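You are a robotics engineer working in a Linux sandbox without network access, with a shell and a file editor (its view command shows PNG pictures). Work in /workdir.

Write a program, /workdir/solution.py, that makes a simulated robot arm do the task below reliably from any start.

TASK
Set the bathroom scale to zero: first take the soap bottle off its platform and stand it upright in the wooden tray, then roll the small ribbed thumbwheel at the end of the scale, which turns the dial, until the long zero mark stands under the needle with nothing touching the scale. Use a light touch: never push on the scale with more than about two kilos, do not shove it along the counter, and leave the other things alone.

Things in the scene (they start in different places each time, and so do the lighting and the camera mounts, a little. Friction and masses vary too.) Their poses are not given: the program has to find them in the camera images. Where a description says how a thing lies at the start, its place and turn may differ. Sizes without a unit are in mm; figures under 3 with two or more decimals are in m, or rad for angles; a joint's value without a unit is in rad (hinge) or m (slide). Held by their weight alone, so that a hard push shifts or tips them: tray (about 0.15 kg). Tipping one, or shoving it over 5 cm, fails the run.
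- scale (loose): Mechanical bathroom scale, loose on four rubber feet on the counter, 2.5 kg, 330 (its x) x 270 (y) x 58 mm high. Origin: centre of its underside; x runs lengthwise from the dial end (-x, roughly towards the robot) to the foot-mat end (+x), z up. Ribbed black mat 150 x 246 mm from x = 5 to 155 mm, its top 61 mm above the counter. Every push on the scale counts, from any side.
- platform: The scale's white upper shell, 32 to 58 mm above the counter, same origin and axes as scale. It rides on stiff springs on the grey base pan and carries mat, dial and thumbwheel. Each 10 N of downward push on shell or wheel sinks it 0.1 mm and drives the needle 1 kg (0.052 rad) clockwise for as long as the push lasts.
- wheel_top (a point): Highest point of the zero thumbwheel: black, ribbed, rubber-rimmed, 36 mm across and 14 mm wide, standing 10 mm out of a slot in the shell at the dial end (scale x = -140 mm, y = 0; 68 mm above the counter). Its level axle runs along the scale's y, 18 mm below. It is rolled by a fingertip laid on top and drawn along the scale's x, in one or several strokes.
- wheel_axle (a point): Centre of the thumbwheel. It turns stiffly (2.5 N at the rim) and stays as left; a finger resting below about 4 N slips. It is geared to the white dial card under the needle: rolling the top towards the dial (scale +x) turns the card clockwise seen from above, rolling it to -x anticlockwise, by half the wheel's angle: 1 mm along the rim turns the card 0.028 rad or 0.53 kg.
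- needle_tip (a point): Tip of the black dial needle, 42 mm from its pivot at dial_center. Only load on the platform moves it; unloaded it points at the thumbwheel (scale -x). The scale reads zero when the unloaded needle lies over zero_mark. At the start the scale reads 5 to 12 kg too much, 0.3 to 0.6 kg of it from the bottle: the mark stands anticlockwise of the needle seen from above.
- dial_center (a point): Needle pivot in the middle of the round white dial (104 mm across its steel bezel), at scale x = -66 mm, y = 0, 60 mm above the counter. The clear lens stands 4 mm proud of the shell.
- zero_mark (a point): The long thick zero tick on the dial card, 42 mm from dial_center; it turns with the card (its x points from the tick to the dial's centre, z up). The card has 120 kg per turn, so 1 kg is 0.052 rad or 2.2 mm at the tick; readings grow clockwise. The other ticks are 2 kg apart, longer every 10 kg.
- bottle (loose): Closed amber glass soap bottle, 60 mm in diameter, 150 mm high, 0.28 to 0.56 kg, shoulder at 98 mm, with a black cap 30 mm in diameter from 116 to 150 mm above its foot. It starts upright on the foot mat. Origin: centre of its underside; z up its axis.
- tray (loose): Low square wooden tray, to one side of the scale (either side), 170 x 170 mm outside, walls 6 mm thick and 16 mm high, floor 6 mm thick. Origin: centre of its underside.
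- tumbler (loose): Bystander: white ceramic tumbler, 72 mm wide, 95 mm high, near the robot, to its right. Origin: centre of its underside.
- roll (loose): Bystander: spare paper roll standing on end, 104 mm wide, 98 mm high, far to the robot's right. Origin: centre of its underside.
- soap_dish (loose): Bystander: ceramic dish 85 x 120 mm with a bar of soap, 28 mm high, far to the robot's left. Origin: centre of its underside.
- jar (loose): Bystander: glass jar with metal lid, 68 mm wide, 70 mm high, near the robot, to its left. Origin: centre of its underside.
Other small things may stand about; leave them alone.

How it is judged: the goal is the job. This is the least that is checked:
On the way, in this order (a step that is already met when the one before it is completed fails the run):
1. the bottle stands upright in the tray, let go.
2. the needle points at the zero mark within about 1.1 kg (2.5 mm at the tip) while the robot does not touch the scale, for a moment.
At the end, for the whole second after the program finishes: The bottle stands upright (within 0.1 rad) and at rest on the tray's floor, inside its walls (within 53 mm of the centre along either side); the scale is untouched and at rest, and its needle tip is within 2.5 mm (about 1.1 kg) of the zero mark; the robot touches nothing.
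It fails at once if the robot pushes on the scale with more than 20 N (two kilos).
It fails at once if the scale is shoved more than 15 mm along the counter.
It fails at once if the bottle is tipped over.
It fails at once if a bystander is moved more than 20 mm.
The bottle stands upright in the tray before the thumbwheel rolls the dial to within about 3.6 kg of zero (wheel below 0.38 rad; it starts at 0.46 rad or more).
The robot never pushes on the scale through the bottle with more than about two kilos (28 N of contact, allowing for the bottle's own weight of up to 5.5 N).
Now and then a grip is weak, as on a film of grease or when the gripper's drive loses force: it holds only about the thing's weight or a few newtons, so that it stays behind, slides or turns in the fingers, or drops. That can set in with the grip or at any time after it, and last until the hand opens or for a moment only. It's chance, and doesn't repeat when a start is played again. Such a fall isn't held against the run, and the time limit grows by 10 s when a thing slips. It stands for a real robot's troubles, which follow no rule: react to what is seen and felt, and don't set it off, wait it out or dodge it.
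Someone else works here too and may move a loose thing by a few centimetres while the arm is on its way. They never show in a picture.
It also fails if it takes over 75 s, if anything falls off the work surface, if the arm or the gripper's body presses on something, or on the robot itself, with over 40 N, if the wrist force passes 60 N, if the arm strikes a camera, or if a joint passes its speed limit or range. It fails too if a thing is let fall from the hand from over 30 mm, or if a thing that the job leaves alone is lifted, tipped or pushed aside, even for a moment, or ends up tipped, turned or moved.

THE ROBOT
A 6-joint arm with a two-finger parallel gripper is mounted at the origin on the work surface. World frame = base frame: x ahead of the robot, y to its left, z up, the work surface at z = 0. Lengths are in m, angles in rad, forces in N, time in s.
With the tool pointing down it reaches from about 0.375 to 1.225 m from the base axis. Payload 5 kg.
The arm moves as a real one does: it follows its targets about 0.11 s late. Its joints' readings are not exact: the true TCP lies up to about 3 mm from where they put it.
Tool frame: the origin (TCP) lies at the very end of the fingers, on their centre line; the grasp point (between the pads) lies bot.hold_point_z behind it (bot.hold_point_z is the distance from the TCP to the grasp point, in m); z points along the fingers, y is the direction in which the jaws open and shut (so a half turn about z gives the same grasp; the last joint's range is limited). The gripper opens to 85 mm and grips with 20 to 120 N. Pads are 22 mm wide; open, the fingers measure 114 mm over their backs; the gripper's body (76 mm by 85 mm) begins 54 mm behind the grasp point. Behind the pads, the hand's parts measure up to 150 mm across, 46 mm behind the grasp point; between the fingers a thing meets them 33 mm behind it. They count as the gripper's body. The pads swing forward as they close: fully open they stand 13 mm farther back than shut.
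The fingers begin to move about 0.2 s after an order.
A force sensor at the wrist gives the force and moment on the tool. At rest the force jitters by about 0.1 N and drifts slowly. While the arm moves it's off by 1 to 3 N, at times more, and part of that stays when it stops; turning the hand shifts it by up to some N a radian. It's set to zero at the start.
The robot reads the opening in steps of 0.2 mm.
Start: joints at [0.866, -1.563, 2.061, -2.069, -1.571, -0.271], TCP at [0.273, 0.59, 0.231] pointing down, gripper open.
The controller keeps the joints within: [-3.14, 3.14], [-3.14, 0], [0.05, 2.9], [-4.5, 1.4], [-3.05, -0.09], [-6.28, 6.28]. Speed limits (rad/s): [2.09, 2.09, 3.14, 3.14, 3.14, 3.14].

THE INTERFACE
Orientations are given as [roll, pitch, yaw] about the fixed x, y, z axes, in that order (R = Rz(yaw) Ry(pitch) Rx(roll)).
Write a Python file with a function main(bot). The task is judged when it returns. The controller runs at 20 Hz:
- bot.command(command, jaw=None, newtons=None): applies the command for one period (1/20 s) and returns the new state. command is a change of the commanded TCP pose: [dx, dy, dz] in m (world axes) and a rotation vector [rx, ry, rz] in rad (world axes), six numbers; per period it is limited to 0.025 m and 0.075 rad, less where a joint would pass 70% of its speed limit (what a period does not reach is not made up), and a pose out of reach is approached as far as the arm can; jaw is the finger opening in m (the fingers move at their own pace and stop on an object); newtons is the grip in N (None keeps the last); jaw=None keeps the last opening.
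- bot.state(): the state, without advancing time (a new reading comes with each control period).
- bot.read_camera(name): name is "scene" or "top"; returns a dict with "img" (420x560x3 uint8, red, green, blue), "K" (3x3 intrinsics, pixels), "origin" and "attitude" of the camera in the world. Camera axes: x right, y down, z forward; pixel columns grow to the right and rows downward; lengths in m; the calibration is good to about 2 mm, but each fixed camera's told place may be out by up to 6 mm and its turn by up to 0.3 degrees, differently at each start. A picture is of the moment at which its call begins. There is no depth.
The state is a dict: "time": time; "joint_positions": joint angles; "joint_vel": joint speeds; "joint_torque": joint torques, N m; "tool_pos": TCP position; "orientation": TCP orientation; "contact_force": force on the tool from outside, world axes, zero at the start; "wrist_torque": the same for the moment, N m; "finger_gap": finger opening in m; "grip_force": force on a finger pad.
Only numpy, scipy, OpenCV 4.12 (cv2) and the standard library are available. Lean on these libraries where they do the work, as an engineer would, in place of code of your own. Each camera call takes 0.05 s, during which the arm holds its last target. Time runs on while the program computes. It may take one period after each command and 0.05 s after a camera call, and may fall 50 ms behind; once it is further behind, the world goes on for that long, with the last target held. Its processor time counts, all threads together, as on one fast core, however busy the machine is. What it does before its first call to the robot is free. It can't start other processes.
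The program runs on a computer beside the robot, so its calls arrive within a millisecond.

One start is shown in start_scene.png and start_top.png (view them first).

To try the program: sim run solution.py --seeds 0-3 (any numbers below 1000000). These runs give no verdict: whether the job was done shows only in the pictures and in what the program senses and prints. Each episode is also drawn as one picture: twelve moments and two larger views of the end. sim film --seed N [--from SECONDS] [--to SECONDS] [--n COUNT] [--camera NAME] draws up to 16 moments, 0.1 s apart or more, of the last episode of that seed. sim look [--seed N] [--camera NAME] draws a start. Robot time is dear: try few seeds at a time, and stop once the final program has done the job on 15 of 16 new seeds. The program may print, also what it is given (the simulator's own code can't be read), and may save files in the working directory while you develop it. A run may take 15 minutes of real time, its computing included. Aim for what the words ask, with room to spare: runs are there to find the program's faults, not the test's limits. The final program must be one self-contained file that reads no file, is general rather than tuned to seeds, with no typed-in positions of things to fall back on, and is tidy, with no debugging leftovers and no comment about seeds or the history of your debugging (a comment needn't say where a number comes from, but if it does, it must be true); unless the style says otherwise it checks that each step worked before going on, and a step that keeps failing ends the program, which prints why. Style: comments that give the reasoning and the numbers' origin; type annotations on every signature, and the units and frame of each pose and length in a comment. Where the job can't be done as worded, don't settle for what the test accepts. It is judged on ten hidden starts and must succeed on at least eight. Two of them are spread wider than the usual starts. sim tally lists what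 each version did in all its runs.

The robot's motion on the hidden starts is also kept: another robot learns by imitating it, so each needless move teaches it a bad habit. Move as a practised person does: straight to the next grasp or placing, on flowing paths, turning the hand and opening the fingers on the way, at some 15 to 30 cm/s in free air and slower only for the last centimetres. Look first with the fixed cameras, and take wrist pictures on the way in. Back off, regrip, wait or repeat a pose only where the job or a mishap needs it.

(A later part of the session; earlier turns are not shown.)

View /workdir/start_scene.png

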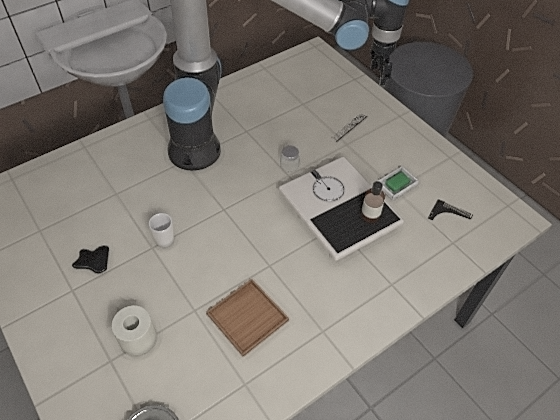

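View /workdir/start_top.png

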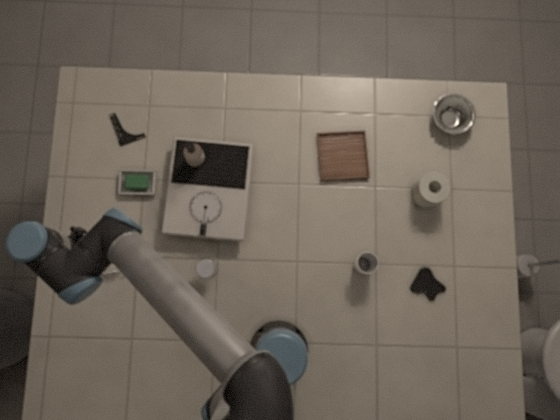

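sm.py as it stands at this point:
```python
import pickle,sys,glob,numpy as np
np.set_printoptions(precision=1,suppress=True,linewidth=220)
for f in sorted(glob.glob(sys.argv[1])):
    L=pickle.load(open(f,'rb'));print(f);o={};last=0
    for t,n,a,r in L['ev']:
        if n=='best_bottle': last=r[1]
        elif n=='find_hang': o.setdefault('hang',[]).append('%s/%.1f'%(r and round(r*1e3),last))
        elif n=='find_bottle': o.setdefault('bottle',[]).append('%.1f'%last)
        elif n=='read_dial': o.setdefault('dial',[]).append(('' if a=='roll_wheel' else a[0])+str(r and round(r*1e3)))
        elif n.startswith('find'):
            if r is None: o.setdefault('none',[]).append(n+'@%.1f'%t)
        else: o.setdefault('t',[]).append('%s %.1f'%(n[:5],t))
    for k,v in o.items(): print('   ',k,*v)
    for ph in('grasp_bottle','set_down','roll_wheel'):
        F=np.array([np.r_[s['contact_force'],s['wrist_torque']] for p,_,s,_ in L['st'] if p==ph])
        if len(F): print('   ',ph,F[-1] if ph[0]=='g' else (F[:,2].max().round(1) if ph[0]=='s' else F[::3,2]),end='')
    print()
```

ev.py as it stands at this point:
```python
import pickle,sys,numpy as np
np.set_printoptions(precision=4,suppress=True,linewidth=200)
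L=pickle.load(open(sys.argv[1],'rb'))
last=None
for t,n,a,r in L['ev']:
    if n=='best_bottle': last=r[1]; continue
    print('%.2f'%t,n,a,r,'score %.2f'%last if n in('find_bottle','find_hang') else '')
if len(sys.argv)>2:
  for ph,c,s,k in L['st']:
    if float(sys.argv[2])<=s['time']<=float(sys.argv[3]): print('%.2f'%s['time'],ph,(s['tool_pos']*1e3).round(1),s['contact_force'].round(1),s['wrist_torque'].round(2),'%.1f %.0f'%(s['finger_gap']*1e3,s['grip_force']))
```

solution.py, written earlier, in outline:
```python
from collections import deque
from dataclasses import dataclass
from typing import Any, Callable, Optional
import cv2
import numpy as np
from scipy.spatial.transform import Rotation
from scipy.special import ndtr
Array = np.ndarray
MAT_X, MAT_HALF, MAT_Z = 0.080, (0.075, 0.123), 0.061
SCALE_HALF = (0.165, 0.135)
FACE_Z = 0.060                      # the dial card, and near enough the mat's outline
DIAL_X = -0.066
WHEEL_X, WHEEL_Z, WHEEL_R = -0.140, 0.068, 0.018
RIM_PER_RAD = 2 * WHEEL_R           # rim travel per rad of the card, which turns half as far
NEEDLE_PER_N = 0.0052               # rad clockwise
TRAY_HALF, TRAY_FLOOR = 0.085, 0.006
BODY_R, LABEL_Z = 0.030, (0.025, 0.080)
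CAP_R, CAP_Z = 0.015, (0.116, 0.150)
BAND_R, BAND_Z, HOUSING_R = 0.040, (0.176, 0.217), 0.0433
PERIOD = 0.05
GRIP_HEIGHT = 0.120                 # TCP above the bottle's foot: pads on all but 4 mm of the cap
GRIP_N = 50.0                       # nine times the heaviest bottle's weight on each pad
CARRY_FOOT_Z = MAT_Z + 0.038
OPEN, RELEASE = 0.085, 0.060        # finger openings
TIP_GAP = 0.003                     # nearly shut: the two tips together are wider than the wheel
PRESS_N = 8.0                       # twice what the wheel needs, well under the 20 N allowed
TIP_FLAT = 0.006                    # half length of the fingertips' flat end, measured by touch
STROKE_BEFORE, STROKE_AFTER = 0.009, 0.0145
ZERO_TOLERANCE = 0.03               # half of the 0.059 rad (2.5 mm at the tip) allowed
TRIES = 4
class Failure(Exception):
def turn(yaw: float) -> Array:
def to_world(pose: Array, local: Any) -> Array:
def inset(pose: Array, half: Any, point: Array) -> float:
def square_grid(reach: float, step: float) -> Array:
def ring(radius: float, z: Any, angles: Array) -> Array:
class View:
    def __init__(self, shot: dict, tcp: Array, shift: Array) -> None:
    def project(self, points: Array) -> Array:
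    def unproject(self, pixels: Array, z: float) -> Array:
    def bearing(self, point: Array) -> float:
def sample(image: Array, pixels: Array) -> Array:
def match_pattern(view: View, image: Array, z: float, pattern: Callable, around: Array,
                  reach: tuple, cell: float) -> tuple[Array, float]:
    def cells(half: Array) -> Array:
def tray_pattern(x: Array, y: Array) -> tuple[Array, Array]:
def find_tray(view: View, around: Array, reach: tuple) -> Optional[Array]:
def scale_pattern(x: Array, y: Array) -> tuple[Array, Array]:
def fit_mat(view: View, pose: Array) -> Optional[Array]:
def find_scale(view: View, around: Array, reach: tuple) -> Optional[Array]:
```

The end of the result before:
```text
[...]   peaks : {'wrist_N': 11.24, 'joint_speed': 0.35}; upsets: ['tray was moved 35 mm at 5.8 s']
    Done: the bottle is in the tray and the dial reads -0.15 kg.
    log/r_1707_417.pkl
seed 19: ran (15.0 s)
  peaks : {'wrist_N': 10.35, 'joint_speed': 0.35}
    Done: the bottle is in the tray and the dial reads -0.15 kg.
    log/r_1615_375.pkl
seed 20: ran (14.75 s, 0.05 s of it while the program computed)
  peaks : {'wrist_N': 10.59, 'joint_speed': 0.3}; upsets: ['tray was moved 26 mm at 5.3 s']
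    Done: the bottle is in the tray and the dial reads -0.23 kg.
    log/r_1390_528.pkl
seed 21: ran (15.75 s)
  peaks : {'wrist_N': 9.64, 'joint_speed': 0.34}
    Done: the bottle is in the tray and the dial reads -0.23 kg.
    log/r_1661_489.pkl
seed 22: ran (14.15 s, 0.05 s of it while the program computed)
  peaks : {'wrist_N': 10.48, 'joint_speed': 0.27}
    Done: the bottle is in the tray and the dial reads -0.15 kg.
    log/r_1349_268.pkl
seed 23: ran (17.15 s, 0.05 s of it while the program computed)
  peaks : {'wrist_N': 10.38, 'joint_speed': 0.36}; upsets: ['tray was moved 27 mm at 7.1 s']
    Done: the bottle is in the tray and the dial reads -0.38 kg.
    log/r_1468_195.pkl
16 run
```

```bash
cd /workdir; python3 sm.py 'log/*'; cat > fin.py <<'E'
import pickle,glob,numpy as np,cv2,sys
from solution import *
g=np.arange(-.056,.056,.0005);X,Y=np.meshgrid(-g,-g,indexing='ij');ims=[]
for f in sorted(glob.glob(sys.argv[1])):
  L=pickle.load(open(f,'rb'));n,tag,st,c=L['im'][-1]
  v=View(c,st['tool_pos'],np.zeros(2));p=find_scale(v,np.r_[v.tcp[:2]+[.14,0],0],(.1,.1,.5))
  im=cv2.remap(v.rgb if 0 else c['img'],v.project(to_world(p,np.dstack([X+DIAL_X,Y,X*0+.0615]))).astype(np.float32),None,cv2.INTER_CUBIC).astype(float)
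  im=((im/np.median(im)-.4)*330).clip(0,255).astype(np.uint8)
  b=[r for t,n,a,r in L['ev'] if n=='find_bottle' and r is not None][-1];u,w=v.project(b+[0,0,.04]).astype(int)
  ims.append(np.vstack([im,cv2.resize(c['img'][w-45:w+45,u-45:u+45],im.shape[:2])]))
ims+=[ims[0]*0]*(-len(ims)%8)
cv2.imwrite('a.png',np.vstack([np.hstack(ims[k:k+8]) for k in range(0,len(ims),8)])[...,::-1])
E
python3 fin.py 'log/*'
```

View /workdir/a.png

```text
log/r_1267_361.pkl
    bottle 3.5 3.4 3.4 3.4 3.4 3.2 3.1 2.1
    t surve 0.1 grasp 2.8 set_d 6.8 carry 6.8 leave 7.1 hover 9.7 touch 10.6 roll_ 12.2 lift_ 13.0
    hang 123/3.3 121/2.9 118/2.6 121/2.9 119/2.6 120/2.1 122/2.1
    dial hNone h456 h460 h456 h452 h456 444 -100 352 272 212 136 68 4 l-12 l-12 l-12
    grasp_bottle [-1.6  3.   5.6  1.   0.5 -0. ]    set_down 6.4    roll_wheel [7.3 9.7 8.5 8.1 8.1 8.3 7.9 6.9]
log/r_1349_268.pkl
    bottle 3.2 3.2 3.2 3.2 3.3 3.2 3.3 2.3
    t surve 0.1 grasp 3.7 set_d 6.8 carry 6.8 leave 7.1 hover 9.6 touch 10.4 roll_ 12.0 lift_ 12.8
    hang 122/2.9 121/2.6 121/2.4 119/2.7 120/1.9 117/1.7 120/1.8
    dial hNone h440 h440 h440 h440 h440 436 400 336 280 224 140 76 12 l-8 l-8 l-8
    grasp_bottle [ 0.3  2.1  4.9  0.6 -0.1  0. ]    set_down 8.4    roll_wheel [ 8.  10.   9.   8.1  8.5  7.8  7.8  6.9]
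log/r_1362_288.pkl
    bottle 3.1 3.1 3.2 3.2 3.4 3.4 3.4 1.3
    t surve 0.1 grasp 4.9 set_d 9.6 carry 9.6 leave 10.0 hover 12.4 touch 13.2 roll_ 14.9 lift_ 15.7
    hang 120/2.8 118/1.6 120/1.9 121/2.5 118/2.1 120/1.5
    dial h480 h480 h480 h480 h480 h480 476 428 372 300 232 160 100 28 l-12 l-8 l-12
    grasp_bottle [-0.8 -0.9  4.3 -0.2  0.3  0. ]    set_down 10.0    roll_wheel [6.  9.2 8.6 8.1 8.4 8.3 7.6 6.7 6.4]
log/r_1390_528.pkl
    bottle 3.5 3.5 3.6 3.5 3.6 3.5 3.5 2.2
    t surve 0.1 grasp 3.4 set_d 7.5 carry 7.5 leave 7.8 hover 10.6 touch 11.5 roll_ 12.6 lift_ 13.4
    hang 121/3.0 120/2.4 118/2.5 121/2.7 118/2.0 119/2.1
    dial h280 h280 h280 h280 h280 h276 276 236 180 120 36 l-12 l-16 l-12
    grasp_bottle [ 1.2  2.8  4.6  1.2 -0.2  0. ]    set_down 11.1    roll_wheel [ 8.1 10.1  9.1  8.4  8.7  7.6]
log/r_1398_501.pkl
    bottle 2.9 3.0 3.0 3.0 3.1 2.7 2.8 2.3
    t surve 0.1 grasp 4.1 set_d 8.2 carry 8.2 leave 8.6 hover 11.2 touch 12.0 roll_ 13.4 lift_ 14.3
    hang 121/2.9 120/2.0 122/2.3 121/2.3 120/2.3 123/2.0 123/2.0
    dial h376 h376 h376 h376 h372 h376 388 380 296 244 176 92 32 l4 l4 l0
    grasp_bottle [-1.1  1.5  6.5  0.5  0.5 -0. ]    set_down 7.9    roll_wheel [ 5.3 10.   9.8  7.9  7.8  7.6  7.9  8.9]
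log/r_1441_646.pkl
    bottle 3.4 3.6 3.6 3.5 3.4 3.5 3.5 1.5
    t surve 0.1 grasp 4.7 set_d 9.2 carry 9.2 leave 9.5 hover 12.2 touch 13.1 roll_ 14.9 lift_ 15.8
    hang 121/3.1 117/1.6 118/1.9 121/2.2 120/2.1 124/1.5 121/1.4
    none find_tray@7.1 find_tray@7.4 find_tray@7.6 find_tray@7.9 find_tray@8.1 find_tray@8.4
    dial h528 h528 h528 h528 h528 h528 528 492 428 360 300 224 160 96 20 l-12 l-12 l-12
    grasp_bottle [ 0.8  4.1  7.5  1.7 -0.1  0. ]    set_down 12.4    roll_wheel [ 6.7 10.2  9.   8.3  8.   8.4  8.3  7.2  7.2  6.9]
log/r_1468_195.pkl
    bottle 3.9 3.9 3.9 3.9 3.9 3.9 3.9 2.6
    t surve 0.1 grasp 4.8 set_d 9.4 carry 9.4 leave 9.7 hover 12.3 touch 13.2 roll_ 15.0 lift_ 15.8
    hang 130/3.6 127/2.4 131/2.6 131/2.5 130/2.6 130/2.1 130/2.1
    dial h512 h508 h508 h508 h508 h508 508 464 400 340 272 200 136 56 8 l-20 l-20 l-20
    grasp_bottle [-1.4 -1.5  4.3 -0.3  0.3  0. ]    set_down 9.3    roll_wheel [7.5 9.4 8.1 8.2 8.4 7.9 7.7 7.  6.8]
log/r_1482_496.pkl
    bottle 3.3 3.3 3.3 3.3 3.3 3.3 3.3 3.0
    t surve 0.1 grasp 3.5 set_d 7.2 carry 7.2 leave 7.5 hover 9.6 touch 10.4 roll_ 11.7 lift_ 12.5
    hang 119/2.4 122/2.7 119/2.7 119/3.3 117/2.7 119/2.6 116/2.7
    dial h328 h324 h324 h324 h328 h324 320 280 220 152 92 16 l20 l20 l20
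    grasp_bottle [-0.7 -0.5  4.1 -0.1  0.1 -0. ]    set_down 9.4    roll_wheel [8.4 9.7 8.6 8.2 8.1 8.3]
log/r_1512_371.pkl
    bottle 3.3 3.3 3.2 3.2 3.3 3.3 3.2 2.2
    t surve 0.1 grasp 4.9 set_d 10.0 carry 10.0 leave 10.3 hover 13.2 touch 14.0 roll_ 15.2 lift_ 16.1 hover 16.6 touch 17.4 roll_ 17.8 lift_ 18.6
    hang 120/3.1 117/2.2 121/2.1 120/2.5 119/2.5 119/2.0
    dial h296 h296 h296 h296 h296 h300 296 256 200 136 52 0 l-28 l-32 l-32 h-32 h-24 -12 l-4 l-12 l-16
    grasp_bottle [ 0.7  2.4  5.9  0.9 -0.3 -0. ]    set_down 12.2    roll_wheel [ 8.2 10.   8.8  8.5  8.4  7.6  8.1  7.3]
log/r_1546_308.pkl
    bottle 1.5 3.4 3.4 3.3 3.1 3.0 2.8 2.1
    t surve 0.1 grasp 2.9 set_d 6.7 carry 6.7 leave 7.0 hover 9.0 touch 9.8 roll_ 10.9 lift_ 12.2
    hang 125/2.6 121/2.6 121/3.0 122/3.2 122/2.4 121/2.3 120/2.0
    dial h268 h268 h268 h268 h268 h268 260 232 176 104 28 lNone lNone l-12 l-12 l-16
    grasp_bottle [ 0.1 -0.6  4.4 -0.3  0.1 -0. ]    set_down 8.9    roll_wheel [7.7 9.8 8.4 8.  7.8 7.2]
log/r_1615_375.pkl
    bottle 3.6 3.6 3.6 3.6 3.6 3.7 3.5 2.4
    t surve 0.1 grasp 3.8 set_d 7.6 carry 7.6 leave 8.0 hover 10.4 touch 11.2 roll_ 12.8 lift_ 13.7
    hang 118/3.3 115/2.8 115/3.1 115/3.0 115/2.6 115/2.3 115/2.2
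    dial h448 h444 h444 h448 h448 h448 444 424 344 296 232 156 104 4 l-8 l-8 l-8
    grasp_bottle [ 2.   3.7  3.6  1.3 -0.7 -0. ]    set_down 8.7    roll_wheel [5.9 9.4 8.5 7.9 7.9 7.8 6.7 5.1 5.6]
log/r_1639_464.pkl
    bottle 3.4 3.4 3.5 3.5 3.4 3.4 3.4 2.3
    t surve 0.1 grasp 3.8 set_d 7.1 carry 7.1 leave 7.4 hover 10.0 touch 10.8 roll_ 12.0 lift_ 12.9
    hang 119/3.0 118/2.4 118/2.0 117/2.2 116/2.3 116/1.6 115/1.4
    dial h296 h296 h296 h296 h296 h292 296 272 208 140 68 8 l-20 l-20 l-24
    grasp_bottle [ 1.4  1.6  4.8  0.3 -0.2 -0. ]    set_down 6.5    roll_wheel [5.5 9.8 8.8 8.2 7.9 7.6 6.9]
log/r_1661_489.pkl
    bottle 3.8 3.7 3.8 3.8 3.8 3.8 3.7 2.4
    t surve 0.1 grasp 4.6 set_d 9.0 carry 9.0 leave 9.3 hover 11.6 touch 12.4 roll_ 13.6 lift_ 14.4
    hang 123/3.5 117/2.3 122/2.4 124/2.9 125/2.5 124/2.2
    dial h320 h320 h320 h320 h316 h316 312 276 220 148 76 12 l-12 l-8 l-12
    grasp_bottle [-0.4 -0.6  5.1 -0.3  0.3  0. ]    set_down 10.8    roll_wheel [6.5 9.2 9.  8.4 8.4 7.9]
log/r_1691_510.pkl
    bottle 2.8 2.8 2.9 2.9 2.9 2.9 2.7 2.4
    t surve 0.1 grasp 3.2 set_d 6.8 carry 6.8 leave 7.2 hover 9.8 touch 10.6 roll_ 11.7 lift_ 12.6
    hang 123/3.0 123/2.5 122/2.6 122/2.4 120/2.3 117/2.1 121/2.2
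    dial h264 h264 h264 h264 h260 h264 252 236 164 100 28 l0 l0 l0
    grasp_bottle [ 0.2 -2.6  4.7 -1.1 -0.1  0. ]    set_down 8.2    roll_wheel [5.4 8.6 8.2 7.8 7.7 6.7]
log/r_1695_242.pkl
    bottle 3.7 3.6 3.6 3.7 3.6 3.7 3.6 2.6
    t surve 0.1 grasp 4.3 set_d 8.4 carry 8.4 leave 8.8 hover 10.8 touch 11.7 roll_ 13.5 lift_ 14.3
    hang 118/3.3 119/2.6 118/2.7 117/2.6 117/2.4 119/2.4 119/2.1
    dial hNone h516 hNone hNone hNone hNone None 476 424 348 284 216 156 96 12 l-16 l-12 l-12
    grasp_bottle [ 0.8  1.4  5.8  0.7 -0.3 -0. ]    set_down 7.4    roll_wheel [7.4 9.5 8.4 8.7 8.3 8.3 7.8 6.6 5.8 5.6]
log/r_1707_417.pkl
    bottle 3.2 3.4 3.4 3.4 3.5 3.4 3.3 1.7
    t surve 0.1 grasp 3.1 set_d 8.3 carry 8.3 leave 8.7 hover 11.2 touch 12.1 roll_ 13.7 lift_ 14.6
    hang 121/2.8 122/1.6 116/2.1 119/2.1 115/2.1 117/1.7 116/1.6 118/2.1 117/1.8 117/1.4 115/1.1
    dial h448 h448 h448 h448 h448 h448 436 400 348 272 216 132 64 40 l-8 l-8 l-20
    grasp_bottle [ 0.4  1.2  5.3  0.6  0.1 -0. ]    set_down 13.2    roll_wheel [8.3 9.4 8.3 8.2 8.7 8.1 7.5 6.4]
```

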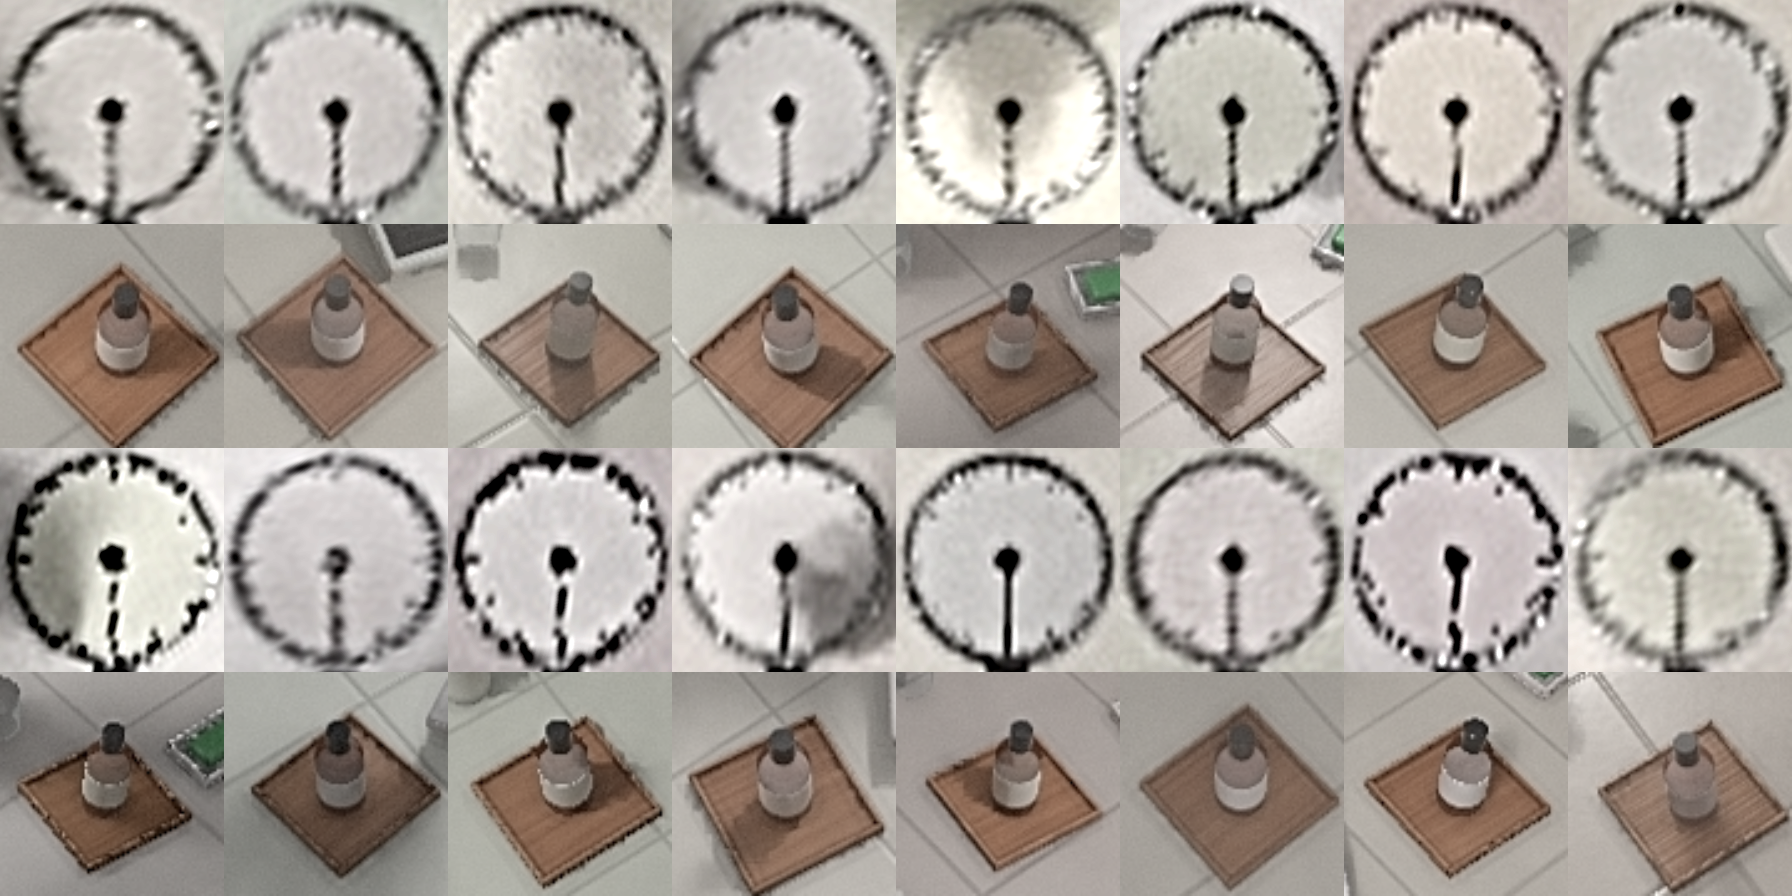

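```bash
cd /workdir; python3 ev.py log/r_1468_195.pkl 4.7 9.5 | grep -E '\] \[' | awk 'NR<14||NR%4==0||NR>72' | head -50; python3 ev.py log/r_1546_308.pkl | head -8; python3 ev.py log/r_1707_417.pkl 5 8 | grep -E 'find_tray|\] \[' | awk '/tray/||NR%3==0'; cat > o.py <<'E'
import pickle,glob,numpy as np
from solution import *
for f in sorted(glob.glob('log/*')):
    L=pickle.load(open(f,'rb'));T={round(s['time'],3):s for n,_,s,c in L['im']}
    n,_,st,c=L['im'][0];v=View(c,0,np.zeros(2));p=[r for t,n,a,r in L['ev'] if n=='find_scale'][0];top=read_dial(v,p,4)
    R=[s for ph,_,s,_ in L['st'] if ph=='roll_wheel'];t1=[t for t,n,a,r in L['ev'] if n=='roll_wheel'][0]
    R=[s for s in R if s['time']<=t1];p0=R[0]['tool_pos'][:2];e=np.linalg.norm(R[-1]['tool_pos'][:2]-p0)
    A=[s for ph,_,s,_ in L['st'] if t1<s['time']<t1+.25];e2=max(np.linalg.norm(s['tool_pos'][:2]-p0) for s in A)
    out=[]
    for t,n,a,r in L['ev']:
        if n=='read_dial' and r is not None and t<t1+1:
            tr={'h':0,'r':np.linalg.norm(T[round(t,3)]['tool_pos'][:2]-p0),'l':e2}[a[0]]
            out.append(a[0]+'%d'%(1e3*(r+(tr-e2)/.036)))
    print('top',top and int(1e3*(top-e2/.036)),'%.1f %.1f'%(e*1e3,e2*1e3),*out[4:])
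E
python3 o.py
```

```text
4.70 grasp_bottle [ 557.6 -332.4  181.1] [-0.2 -0.1  0. ] [ 0.    0.   -0.01] 51.2 0
4.75 grasp_bottle [ 557.6 -332.4  181. ] [-0.1 -0.1  0.2] [ 0.01 -0.02  0.  ] 43.5 0
4.80 grasp_bottle [ 557.6 -332.4  181. ] [-0.3 -0.   0.1] [ 0.   -0.01  0.02] 35.6 0
4.85 grasp_bottle [ 557.6 -332.5  181.1] [-1.4 -1.5  4.3] [-0.3   0.32  0.  ] 28.7 51
4.90 carry_bottle [ 557.7 -332.6  181.2] [-1.3 -0.3  2.1] [0.01 0.31 0.  ] 28.7 50
4.95 carry_bottle [ 557.5 -332.4  181.4] [ 0.  -0.1 -5.4] [ 0.04 -0.13  0.01] 28.7 50
5.00 carry_bottle [ 557.3 -332.1  182.4] [-0.2  0.3 -6. ] [0.04 0.06 0.02] 28.7 50
5.05 carry_bottle [ 557.2 -332.1  184.8] [-0.4  0.1 -4.9] [0.01 0.01 0.02] 28.7 50
5.10 carry_bottle [ 557.2 -332.1  188.5] [-0.5  0.3 -4.4] [-0.01  0.    0.01] 28.4 50
5.15 carry_bottle [ 557.2 -332.1  193.2] [-0.6  0.1 -5.5] [0.05 0.   0.  ] 28.2 50
5.20 carry_bottle [ 557.3 -332.1  198.1] [-0.1  0.3 -5.6] [0.01 0.01 0.01] 28.2 50
5.30 carry_bottle [ 557.6 -332.2  205.7] [-0.3 -1.6 -4.6] [-0.24 -0.02  0.01] 28.2 50
5.35 carry_bottle [ 557.6 -331.   208.4] [-0.5 -0.9 -5.3] [-0.19  0.    0.02] 28.2 50
5.50 carry_bottle [ 559.2 -320.8  215.6] [-0.4 -1.2 -4.7] [-0.2   0.03  0.01] 28.2 50
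5.70 carry_bottle [ 563.5 -290.6  218.2] [-1.2 -0.3 -5.1] [-0.14  0.01 -0.01] 28.2 50
5.90 carry_bottle [ 569.7 -248.   218.5] [-0.7 -0.5 -4.2] [-0.01 -0.01  0.02] 28.2 50
6.10 carry_bottle [ 576.  -204.4  218.5] [-0.9 -0.3 -4.3] [0.01 0.   0.01] 28.2 50
6.30 carry_bottle [ 582.3 -160.9  218.5] [-0.5 -0.2 -5.2] [-0.01 -0.01  0.01] 28.2 50
6.50 carry_bottle [ 588.7 -117.4  218.5] [-1.  -0.3 -4.7] [ 0.01  0.01 -0.  ] 28.2 50
6.70 carry_bottle [595.  -73.9 218.5] [ 0.6 -0.2 -4.6] [0.   0.01 0.01] 28.2 50
6.90 carry_bottle [601.3 -30.4 218.5] [ 0.1 -0.3 -4.7] [0. 0. 0.] 28.2 50
7.10 carry_bottle [607.6  13.1 218.5] [-0.1 -0.6 -4.8] [ 0.   -0.01  0.  ] 28.2 50
7.30 carry_bottle [613.9  56.6 218.5] [-0.6 -0.7 -5.1] [0.01 0.02 0.  ] 28.2 50
7.55 carry_bottle [622.5 109.8 218.4] [-0.4 -1.5 -5.9] [-0.24  0.05  0.02] 28.2 50
7.80 carry_bottle [638.7 160.5 218.5] [-0.8 -0.6 -5.6] [-0.03  0.07  0.  ] 28.2 50
8.05 carry_bottle [655.1 194.7 210.5] [ 0.5  0.3 -4.2] [0.09 0.   0.  ] 28.2 50
8.30 carry_bottle [662.8 211.  178.6] [-0.8  1.  -3.5] [0.19 0.01 0.01] 28.2 50
8.55 carry_bottle [664.4 214.7 150. ] [-0.6  0.1 -4.9] [ 0.13  0.04 -0.02] 28.2 50
8.60 carry_bottle [664.5 214.9 146.4] [-0.1 -0.7 -5.8] [-0.06 -0.13  0.  ] 28.2 50
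8.65 carry_bottle [664.5 214.9 143.5] [-0.3  0.1 -5.5] [0.04 0.04 0.02] 28.2 50
8.75 set_down [664.4 214.9 139.6] [-0.4 -0.4 -5.7] [-0.02 -0.02  0.01] 28.2 50
8.80 set_down [664.5 215.  138.7] [-0.6 -0.3 -5.3] [ 0.04  0.02 -0.01] 28.2 50
8.85 set_down [664.5 215.  138.1] [-0.6 -0.1 -5.5] [-0.01 -0.02 -0.01] 28.2 50
8.90 set_down [664.6 215.  137.6] [-0.2 -0.2 -5.1] [ 0.01 -0.    0.01] 28.2 50
8.95 set_down [664.6 215.  137.1] [-0.2 -0.5 -5.3] [ 0.01  0.   -0.01] 28.2 50
9.00 set_down [664.6 215.  136.6] [-0.2 -0.4 -5.3] [-0.01 -0.01 -0.  ] 28.2 50
9.05 set_down [664.6 215.  136.1] [-0.3 -0.2 -5.1] [0.   0.   0.01] 28.2 50
9.10 set_down [664.8 215.  135.8] [-2.1 -1.   5.2] [-0.21  0.57 -0.01] 28.2 51
9.15 set_down [665.1 215.  135.8] [-3.1 -1.1  9.3] [-0.41  0.94 -0.  ] 28.2 52
9.20 set_down [665.1 215.  135.9] [-1.9 -0.4  3.3] [-0.09  0.49  0.  ] 28.2 51
9.25 set_down [664.9 215.  135.9] [-1.3 -0.2  1.2] [ 0.01  0.33 -0.  ] 28.2 51
9.30 set_down [664.8 215.  135.9] [-1.4 -0.2  1. ] [ 0.02  0.26 -0.02] 28.2 51
9.35 set_down [664.7 215.  135.7] [-0.4 -0.3  0.1] [0.   0.02 0.01] 34.1 0
9.40 set_down [664.7 215.  135.8] [-0.3 -0.3  0. ] [-0.01 -0.01  0.01] 41.5 0
9.45 leave_bottle [664.7 215.  135.9] [-0.1 -0.3 -0.3] [-0.01 -0.02  0.01] 48.9 0
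9.50 leave_bottle [664.6 215.  136.4] [-0.6 -0.4 -0.9] [-0.01  0.    0.02] 56.3 0
0.05 find_scale survey [0.554  0.2489 0.5087] 
0.05 find_tray survey [ 0.5   -0.065  0.1  ] 
0.05 find_bottle survey [0.5189 0.2049 0.061 ] score 1.54
0.10 survey () (array([0.554 , 0.2489, 0.5087]), array([ 0.5  , -0.065,  0.1  ]), array([0.5189, 0.2049, 0.061 ])) 
1.25 find_band_shift grasp_bottle [ 0.4 -3.2] 
1.25 find_bottle grasp_bottle [0.4844 0.2379 0.061 ] score 3.41
1.50 find_band_shift grasp_bottle [ 0.3 -3.1] 
1.50 find_bottle grasp_bottle [0.4834 0.2404 0.061 ] score 3.40
0.05 find_tray survey [ 0.485 -0.215 -0.   ] 
5.20 find_tray carry_bottle [ 0.485 -0.22  -0.   ] 
5.45 find_tray carry_bottle [ 0.485 -0.22  -0.   ] 
5.70 find_tray carry_bottle [ 0.485 -0.22  -0.   ] 
5.95 find_tray carry_bottle [ 0.52  -0.205 -0.   ] 
6.20 find_tray carry_bottle [ 0.52  -0.205 -0.   ] 
6.45 find_tray carry_bottle [ 0.52  -0.205 -0.   ] 
6.70 find_tray carry_bottle [ 0.52  -0.205 -0.   ] 
6.95 find_tray carry_bottle [ 0.52  -0.205 -0.   ] 
7.20 find_tray carry_bottle [ 0.52  -0.205 -0.   ] 
7.45 find_tray carry_bottle [ 0.52  -0.205 -0.   ] 
5.00 carry_bottle [527.  -45.6 218.7] [ 0.3  0.6 -3.9] [ 0.02 -0.    0.  ] 28.7 50
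5.15 carry_bottle [519.1 -77.6 218.7] [-0.3 -0.2 -3.7] [ 0.01 -0.    0.  ] 28.7 50
5.35 carry_bottle [ 508.7 -119.2  218.7] [ 0.7  1.3 -3.7] [ 0.18 -0.04 -0.01] 28.7 50
5.55 carry_bottle [ 498.4 -161.   218.7] [ 0.6  0.1 -3. ] [ 0.11 -0.   -0.01] 28.7 50
5.70 carry_bottle [ 492.8 -184.   212.2] [ 0.4 -0.6 -2. ] [ 0.07  0.05 -0.01] 28.7 50
5.90 carry_bottle [ 487.8 -203.8  189. ] [-0.4  0.1 -4.2] [-0.12  0.02 -0.  ] 28.7 50
6.10 carry_bottle [ 485.5 -212.   162.2] [-0.3  0.2 -3.7] [-0.1  -0.07 -0.01] 28.7 50
6.30 carry_bottle [ 485.2 -212.1  149.2] [ 0.2  0.1 -5. ] [-0.   -0.02 -0.  ] 28.7 50
6.45 carry_bottle [ 485.2 -212.2  153.3] [ 0.1  0.1 -5.1] [-0.01 -0.05  0.01] 28.7 50
6.65 carry_bottle [ 485.5 -212.3  170.8] [ 0.1 -0.6 -3. ] [0.   0.03 0.01] 28.7 50
6.85 carry_bottle [ 493.7 -210.7  180. ] [-1.1  0.3 -3.4] [0.01 0.18 0.  ] 28.7 50
7.05 carry_bottle [ 510.6 -206.9  170.9] [-0.8  0.3 -3.2] [ 0.09  0.12 -0.01] 28.7 50
7.20 carry_bottle [ 517.  -205.5  153.7] [ 0.   0.6 -3.4] [ 0.05 -0.02 -0.  ] 28.7 50
7.40 carry_bottle [ 519.5 -204.8  136.7] [ 0.4  0.4 -4.7] [ 0.   -0.02 -0.  ] 28.7 50
7.60 set_down [ 519.7 -204.8  130. ] [ 0.3  0.1 -4.1] [-0.   -0.02 -0.02] 28.7 50
7.75 set_down [ 519.8 -204.8  128.4] [ 0.5  0.1 -3.7] [-0. -0. -0.] 28.7 50
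7.90 set_down [ 519.8 -204.8  126.9] [ 0.3  0.1 -3.7] [ 0.01 -0.01 -0.01] 28.7 50
top -2 16.0 16.1 h9 r0 r-508 r7 r-6 r0 r-9 r-10 r-14 l-11 l-11 l-11
top 1 16.0 16.1 h-6 r-6 r-8 r-10 r0 r10 r-7 r-5 r-7 l-7 l-7 l-7
top 5 16.9 17.1 h5 h5 r3 r-6 r1 r-4 r-5 r-10 r-4 r-10 l-11 l-7 l-11
top -6 10.0 10.2 h-2 h-6 r-3 r-9 r-2 r3 r-14 l-11 l-15 l-11
top 1 13.9 14.1 h-18 h-14 r0 r18 r-1 r13 r11 r-5 r0 l4 l4 l0
top -19 19.0 19.1 h-3 h-3 r-2 r-4 r-4 r-6 r0 r-8 r-5 r-3 r-12 l-11 l-11 l-11
top -6 18.3 18.4 h-2 h-2 r0 r-9 r-9 r-3 r-5 r-11 r-8 r-21 r-9 l-19 l-19 l-19
top None 11.4 11.5 h8 h4 r4 r-2 r0 r-2 r4 r-7 l20 l20 l20
top 0 10.9 11.0 h-8 h-4 r-5 r-11 r-4 r-2 r-20 r-15 l-27 l-31 l-31
top None 9.6 9.7 h-2 h-2 r-7 r-1 r5 r0 r-9 l-11
top 13 16.7 16.8 h-18 h-18 r-20 r-4 r-20 r-2 r0 r-9 r4 r-30 l-7 l-7 l-7
top 1 10.8 10.9 h-6 h-10 r-4 r0 r0 r-1 r-6 r-8 l-19 l-19 l-23
top -15 11.4 11.5 h-3 h-3 r-4 r-3 r4 r-1 r-6 r-8 l-11 l-7 l-11
top 5 9.4 9.6 h-6 h-2 r-10 r5 r-2 r0 r-7 l0 l0 l0
top -2 18.8 18.9 r-8 r-9 r-3 r2 r-16 l-15 l-11 l-11
top -3 15.9 16.0 h4 h4 r-3 r-5 r4 r-5 r5 r-12 r-14 r21 l-7 l-7 l-19
```

```bash
cd /workdir; python3 ev.py log/r_1546_308.pkl | grep -E 'find_scale|find_tray'| head -14; python3 - <<'E'
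import pickle,cv2,numpy as np
r=[]
for f in('log/r_1546_308.pkl','log/r_1441_646.pkl'):
    L=pickle.load(open(f,'rb'));k=[c for n,t,s,c in L['im'] if t=='carry_bottle'][3]
    r.append(np.hstack([L['im'][0][3]['img'],L['im'][1][3]['img'],k['img']]))
cv2.imwrite('a.png',np.vstack(r)[...,::-1])
E
```

View /workdir/a.png

```text
0.05 find_scale survey [0.554  0.2489 0.5087] 
0.05 find_tray survey [ 0.5   -0.065  0.1  ] 
4.40 find_tray carry_bottle [ 0.5  -0.07  0.1 ] 
4.65 find_tray carry_bottle [ 0.5  -0.07  0.1 ] 
4.90 find_tray carry_bottle [ 0.5  -0.07  0.1 ] 
5.15 find_tray carry_bottle [ 0.48  -0.085  0.2  ] 
5.40 find_tray carry_bottle [ 0.48 -0.08  0.1 ] 
5.65 find_tray carry_bottle [ 0.48 -0.08  0.1 ] 
7.70 find_scale hover_over_wheel [0.5483 0.2438 0.5128] 
7.95 find_scale hover_over_wheel [0.5496 0.2457 0.5123] 
8.20 find_scale hover_over_wheel [0.5502 0.2451 0.5123] 
8.45 find_scale hover_over_wheel [0.5514 0.2449 0.5117] 
8.70 find_scale hover_over_wheel [0.5514 0.2449 0.512 ] 
8.95 find_scale hover_over_wheel [0.5512 0.2446 0.512 ]
```

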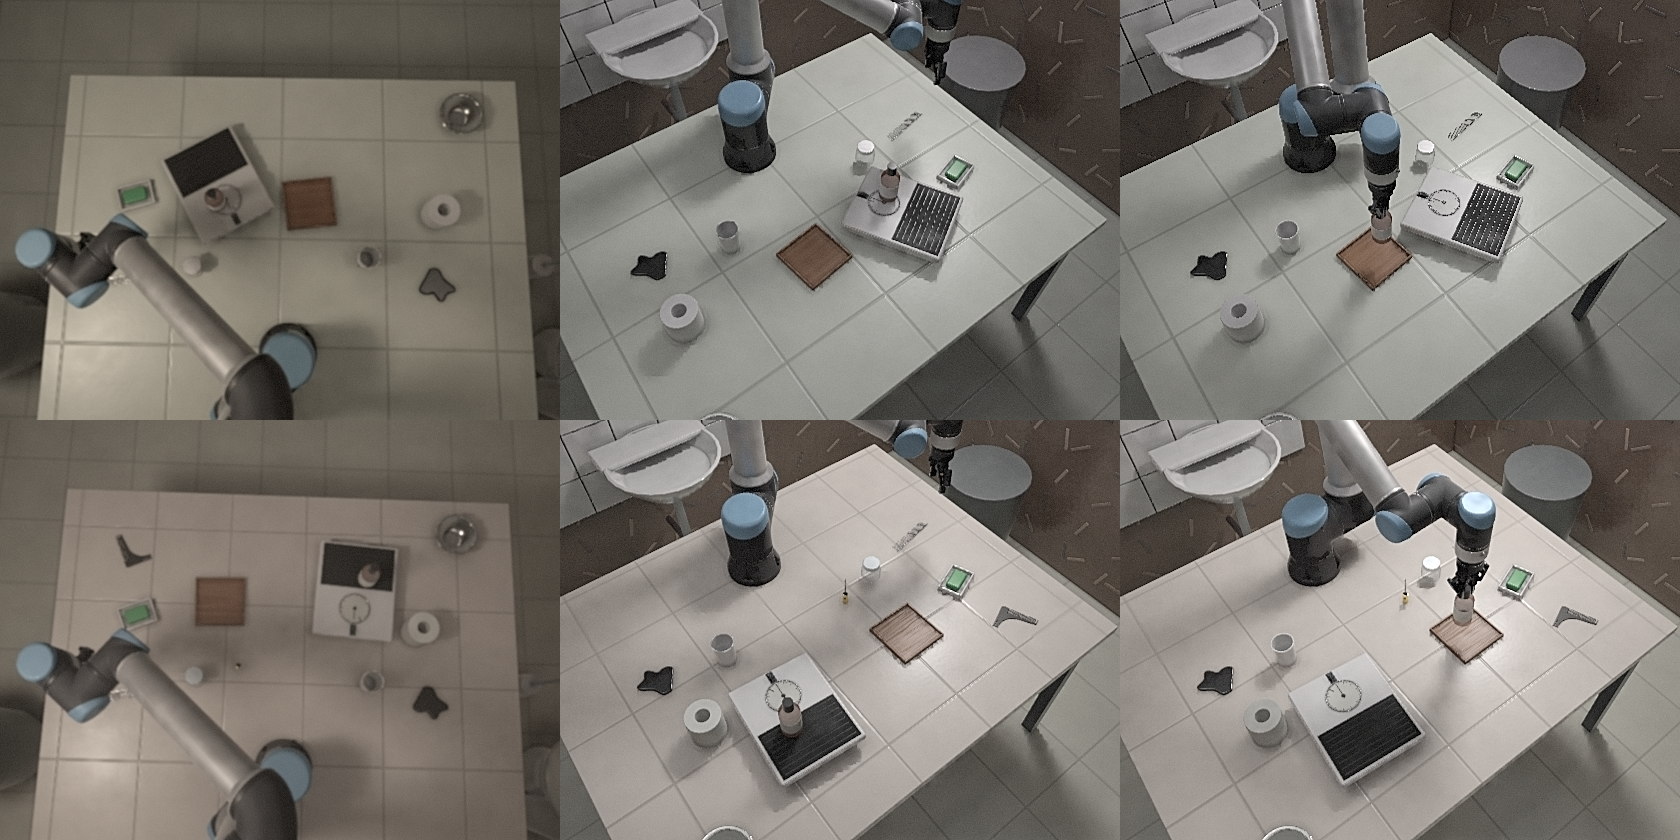

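```bash
cd /workdir; rm -f looks.txt; for s in 8 18 19 28 29 38 39 48 49 58 59 68 69 79 89 99 24 34 44 54 109 119 129 139; do sim look --seed $s --camera top | awk -v s=$s '{print s,$2}' >> looks.txt; done; python3 - <<'E'
import cv2,numpy as np
I=[]
for l in open('looks.txt'):
    s,p=l.split();im=cv2.convertScaleAbs(cv2.imread(p)[60:320,50:520],alpha=1.4);cv2.putText(im,s,(5,25),0,.8,(0,255,255),2);I.append(im)
cv2.imwrite('a.png',np.vstack([np.hstack(I[k:k+4]) for k in range(0,24,4)]))
E
```

View /workdir/a.png

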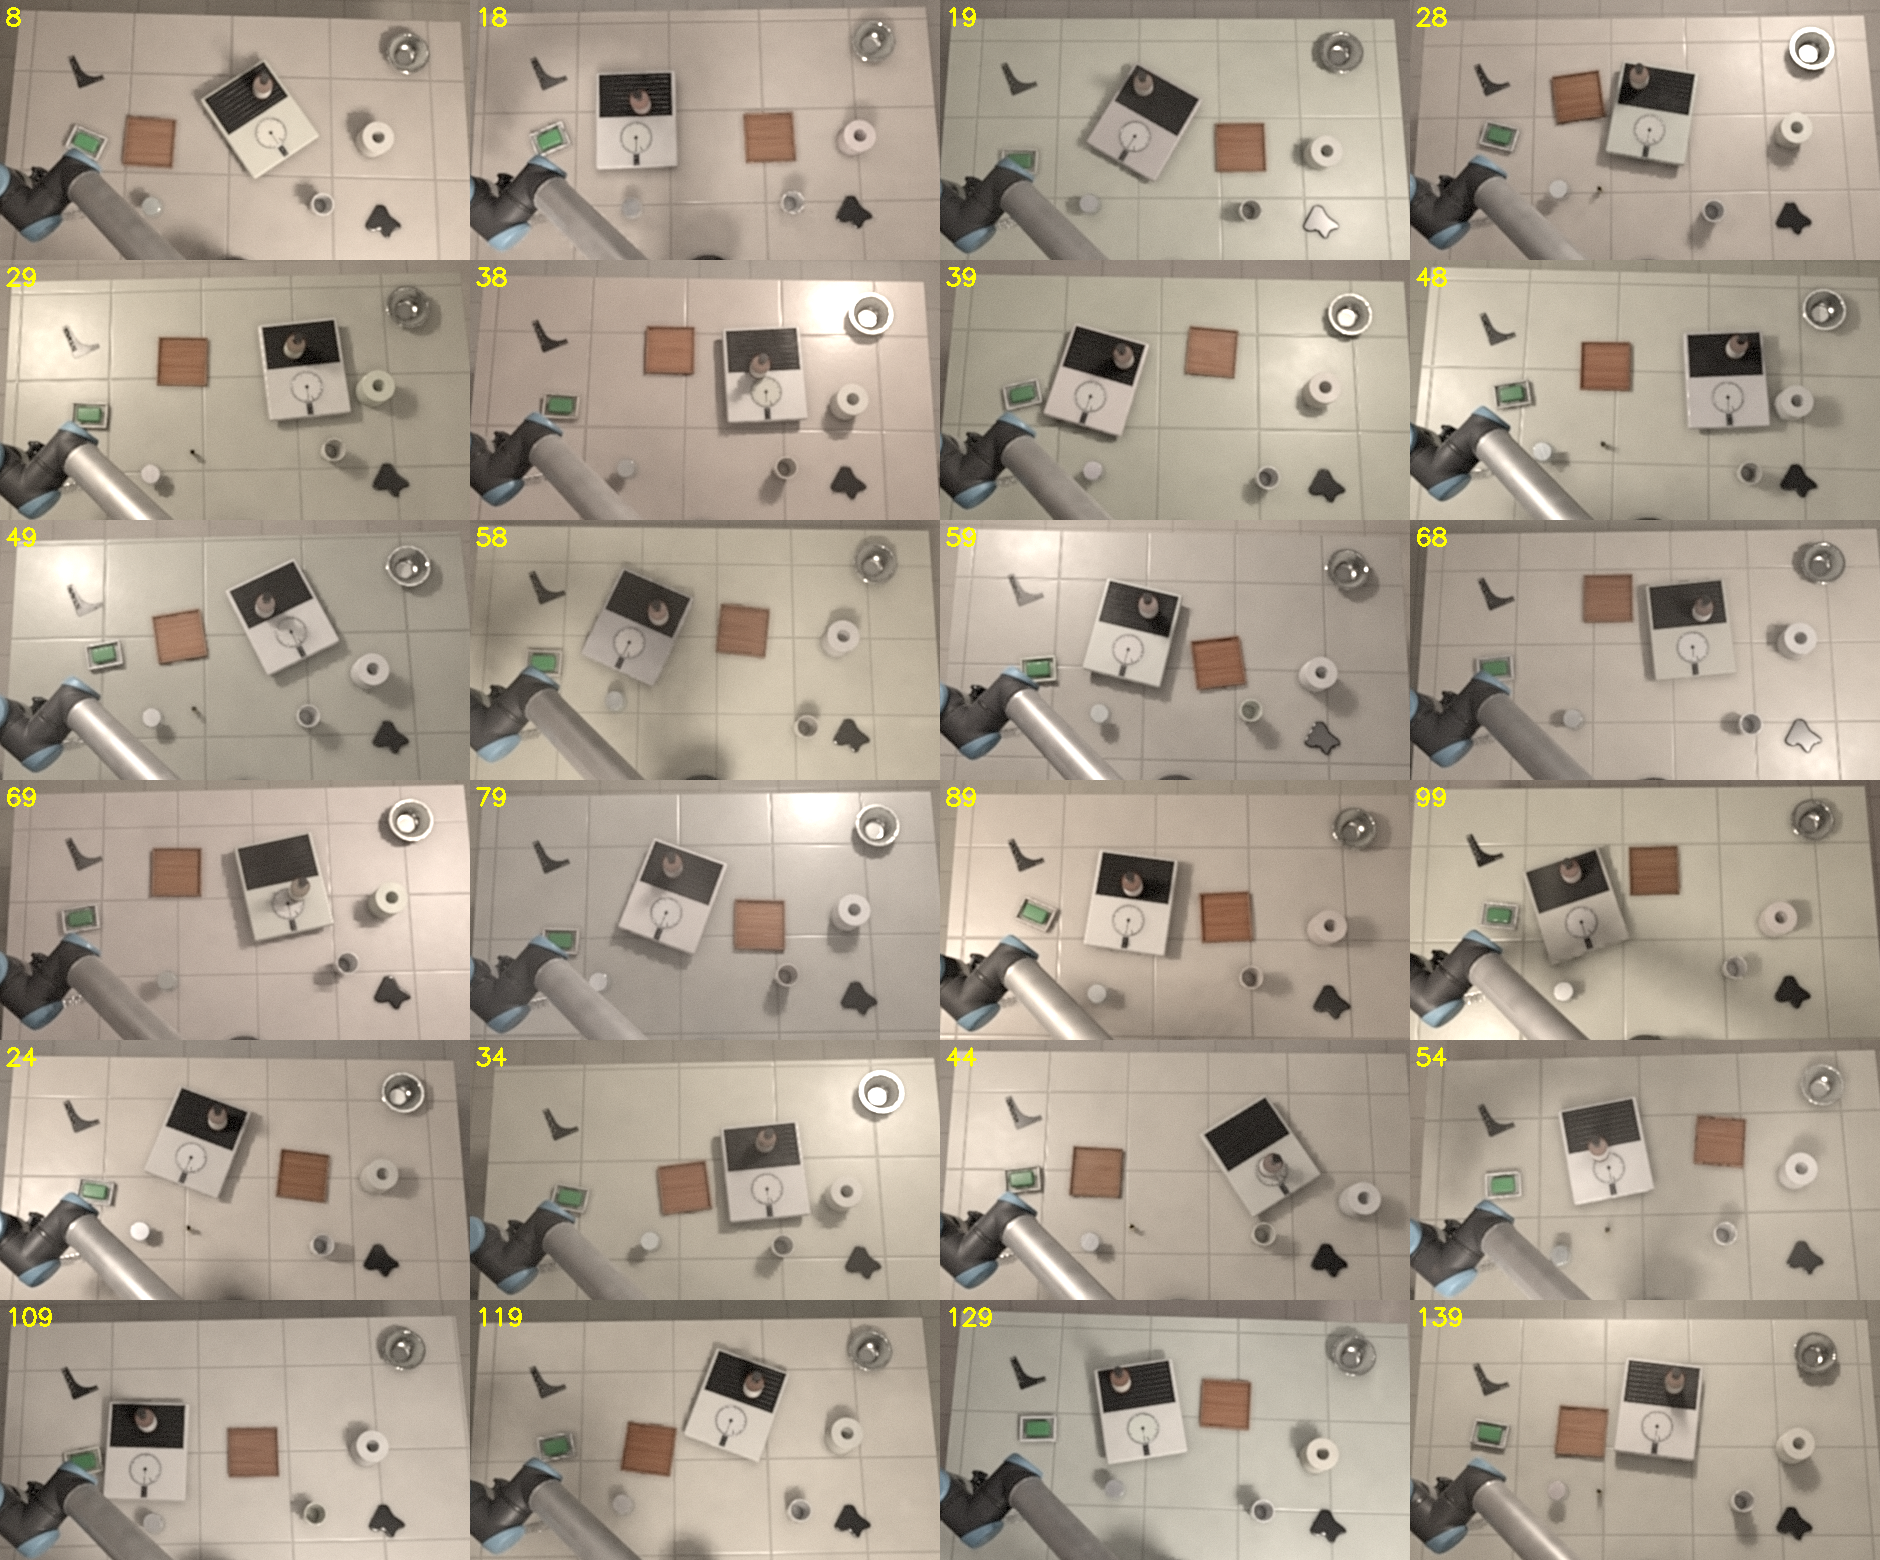

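```bash
cd /workdir; cat > tr.py <<'E'
import pickle,glob,numpy as np,cv2
from solution import *
np.set_printoptions(precision=3,suppress=True,linewidth=200)
def rim(x,y):
    s=np.maximum(abs(x),abs(y)); return (s<.085)&(s>.06),(s>.085)&(s<.105)
def dark(v): return (cv2.dilate(v.light,np.ones((7,7)))-v.light)
V={'red':(lambda v:v.red,tray_pattern),'rim':(lambda v:v.red,rim),
 'mix':(lambda v:v.red-.05*np.maximum(v.light,np.median(v.light)-.7),rim),
 'mixfull':(lambda v:v.red-.05*np.maximum(v.light,np.median(v.light)-.7),tray_pattern),
 'lin':(lambda v:v.red.clip(None,np.median(v.red)+.06),rim)}
for f in sorted(glob.glob('log/*')):
    L=pickle.load(open(f,'rb'));t0=[r for t,n,a,r in L['ev'] if n=='find_tray' and r is not None][-1]
    n,_,st,c=L['im'][-1];ref=match_pattern(View(c,0,np.zeros(2)),View(c,0,0).red,.012,rim,t0,(.07,.07,.2),.005)[0]
    fr=[View(c,0,np.zeros(2)) for n,t,s,c in L['im'] if t=='carry_bottle'][-3:]
    print(f[6:14],end=' ')
    for k,(im,p) in V.items():
        r=[match_pattern(v,im(v),.012,p,ref+[.013,.021,0],(.07,.07,.2),.005) for v in fr]
        print(k,'%2.0f %.3f'%(max(np.linalg.norm(a[:2]-ref[:2]) for a,b in r)*1e3,min(b for a,b in r)),end=' | ')
    print()
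E
python3 tr.py
```

```bash
cd /workdir; rm -f looks2.txt; for s in $(seq 200 259) 38 44 54 69 28 109; do echo $s $(sim look --seed $s --camera scene | awk '{print $2}') $(sim look --seed $s --camera top | awk '{print $2}') >> looks2.txt; done; wc -l looks2.txt; sim tally | tail -3
```

```text
1267_361 red  3 0.091 | rim  3 0.097 | mix  3 0.109 | mixfull  3 0.103 | lin  3 0.041 | 
1349_268 red  3 0.063 | rim  3 0.066 | mix  5 0.077 | mixfull  5 0.074 | lin  3 0.043 | 
1362_288 red  3 0.054 | rim  2 0.053 | mix  2 0.065 | mixfull  3 0.064 | lin  2 0.039 | 
1390_528 red  3 0.086 | rim  3 0.088 | mix  3 0.103 | mixfull  5 0.099 | lin  3 0.045 | 
1398_501 red  3 0.063 | rim  3 0.060 | mix  3 0.072 | mixfull  3 0.073 | lin  3 0.036 | 
1441_646 red  7 0.031 | rim  2 0.037 | mix  2 0.052 | mixfull  3 0.043 | lin  6 0.030 | 
1468_195 red  4 0.070 | rim  4 0.069 | mix  4 0.084 | mixfull  4 0.084 | lin  4 0.042 | 
1482_496 red  2 0.104 | rim  2 0.107 | mix  2 0.125 | mixfull  2 0.119 | lin  2 0.045 | 
1512_371 red  5 0.084 | rim  5 0.083 | mix  5 0.100 | mixfull  5 0.098 | lin  5 0.034 | 
1546_308 red  2 0.080 | rim  2 0.086 | mix  2 0.101 | mixfull  2 0.093 | lin  2 0.043 | 
1615_375 red  3 0.103 | rim  3 0.103 | mix  3 0.122 | mixfull  3 0.119 | lin  3 0.043 | 
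1639_464 red  3 0.082 | rim  3 0.082 | mix  3 0.099 | mixfull  5 0.095 | lin  5 0.044 | 
1661_489 red  3 0.075 | rim  2 0.076 | mix  3 0.087 | mixfull  3 0.084 | lin  3 0.035 | 
1691_510 red  3 0.061 | rim  2 0.061 | mix  3 0.076 | mixfull  3 0.074 | lin  5 0.042 | 
1695_242 red  3 0.083 | rim  3 0.085 | mix  3 0.101 | mixfull  5 0.096 | lin  5 0.039 | 
1707_417 red  3 0.059 | rim  3 0.058 | mix  3 0.073 | mixfull  3 0.072 | lin  3 0.044 |
```

```text
66 looks2.txt
version 5, dev.py: 8 runs, on seeds 0-7; peak wrist force 14 N, highest fall 0 mm, largest shift of a thing to be left alone 0 mm
version 6, dev.py: 16 runs, on seeds 8-23; peak wrist force 11 N, highest fall 0 mm, largest shift of a thing to be left alone 0 mm
The program as it stands hasn't run.
```

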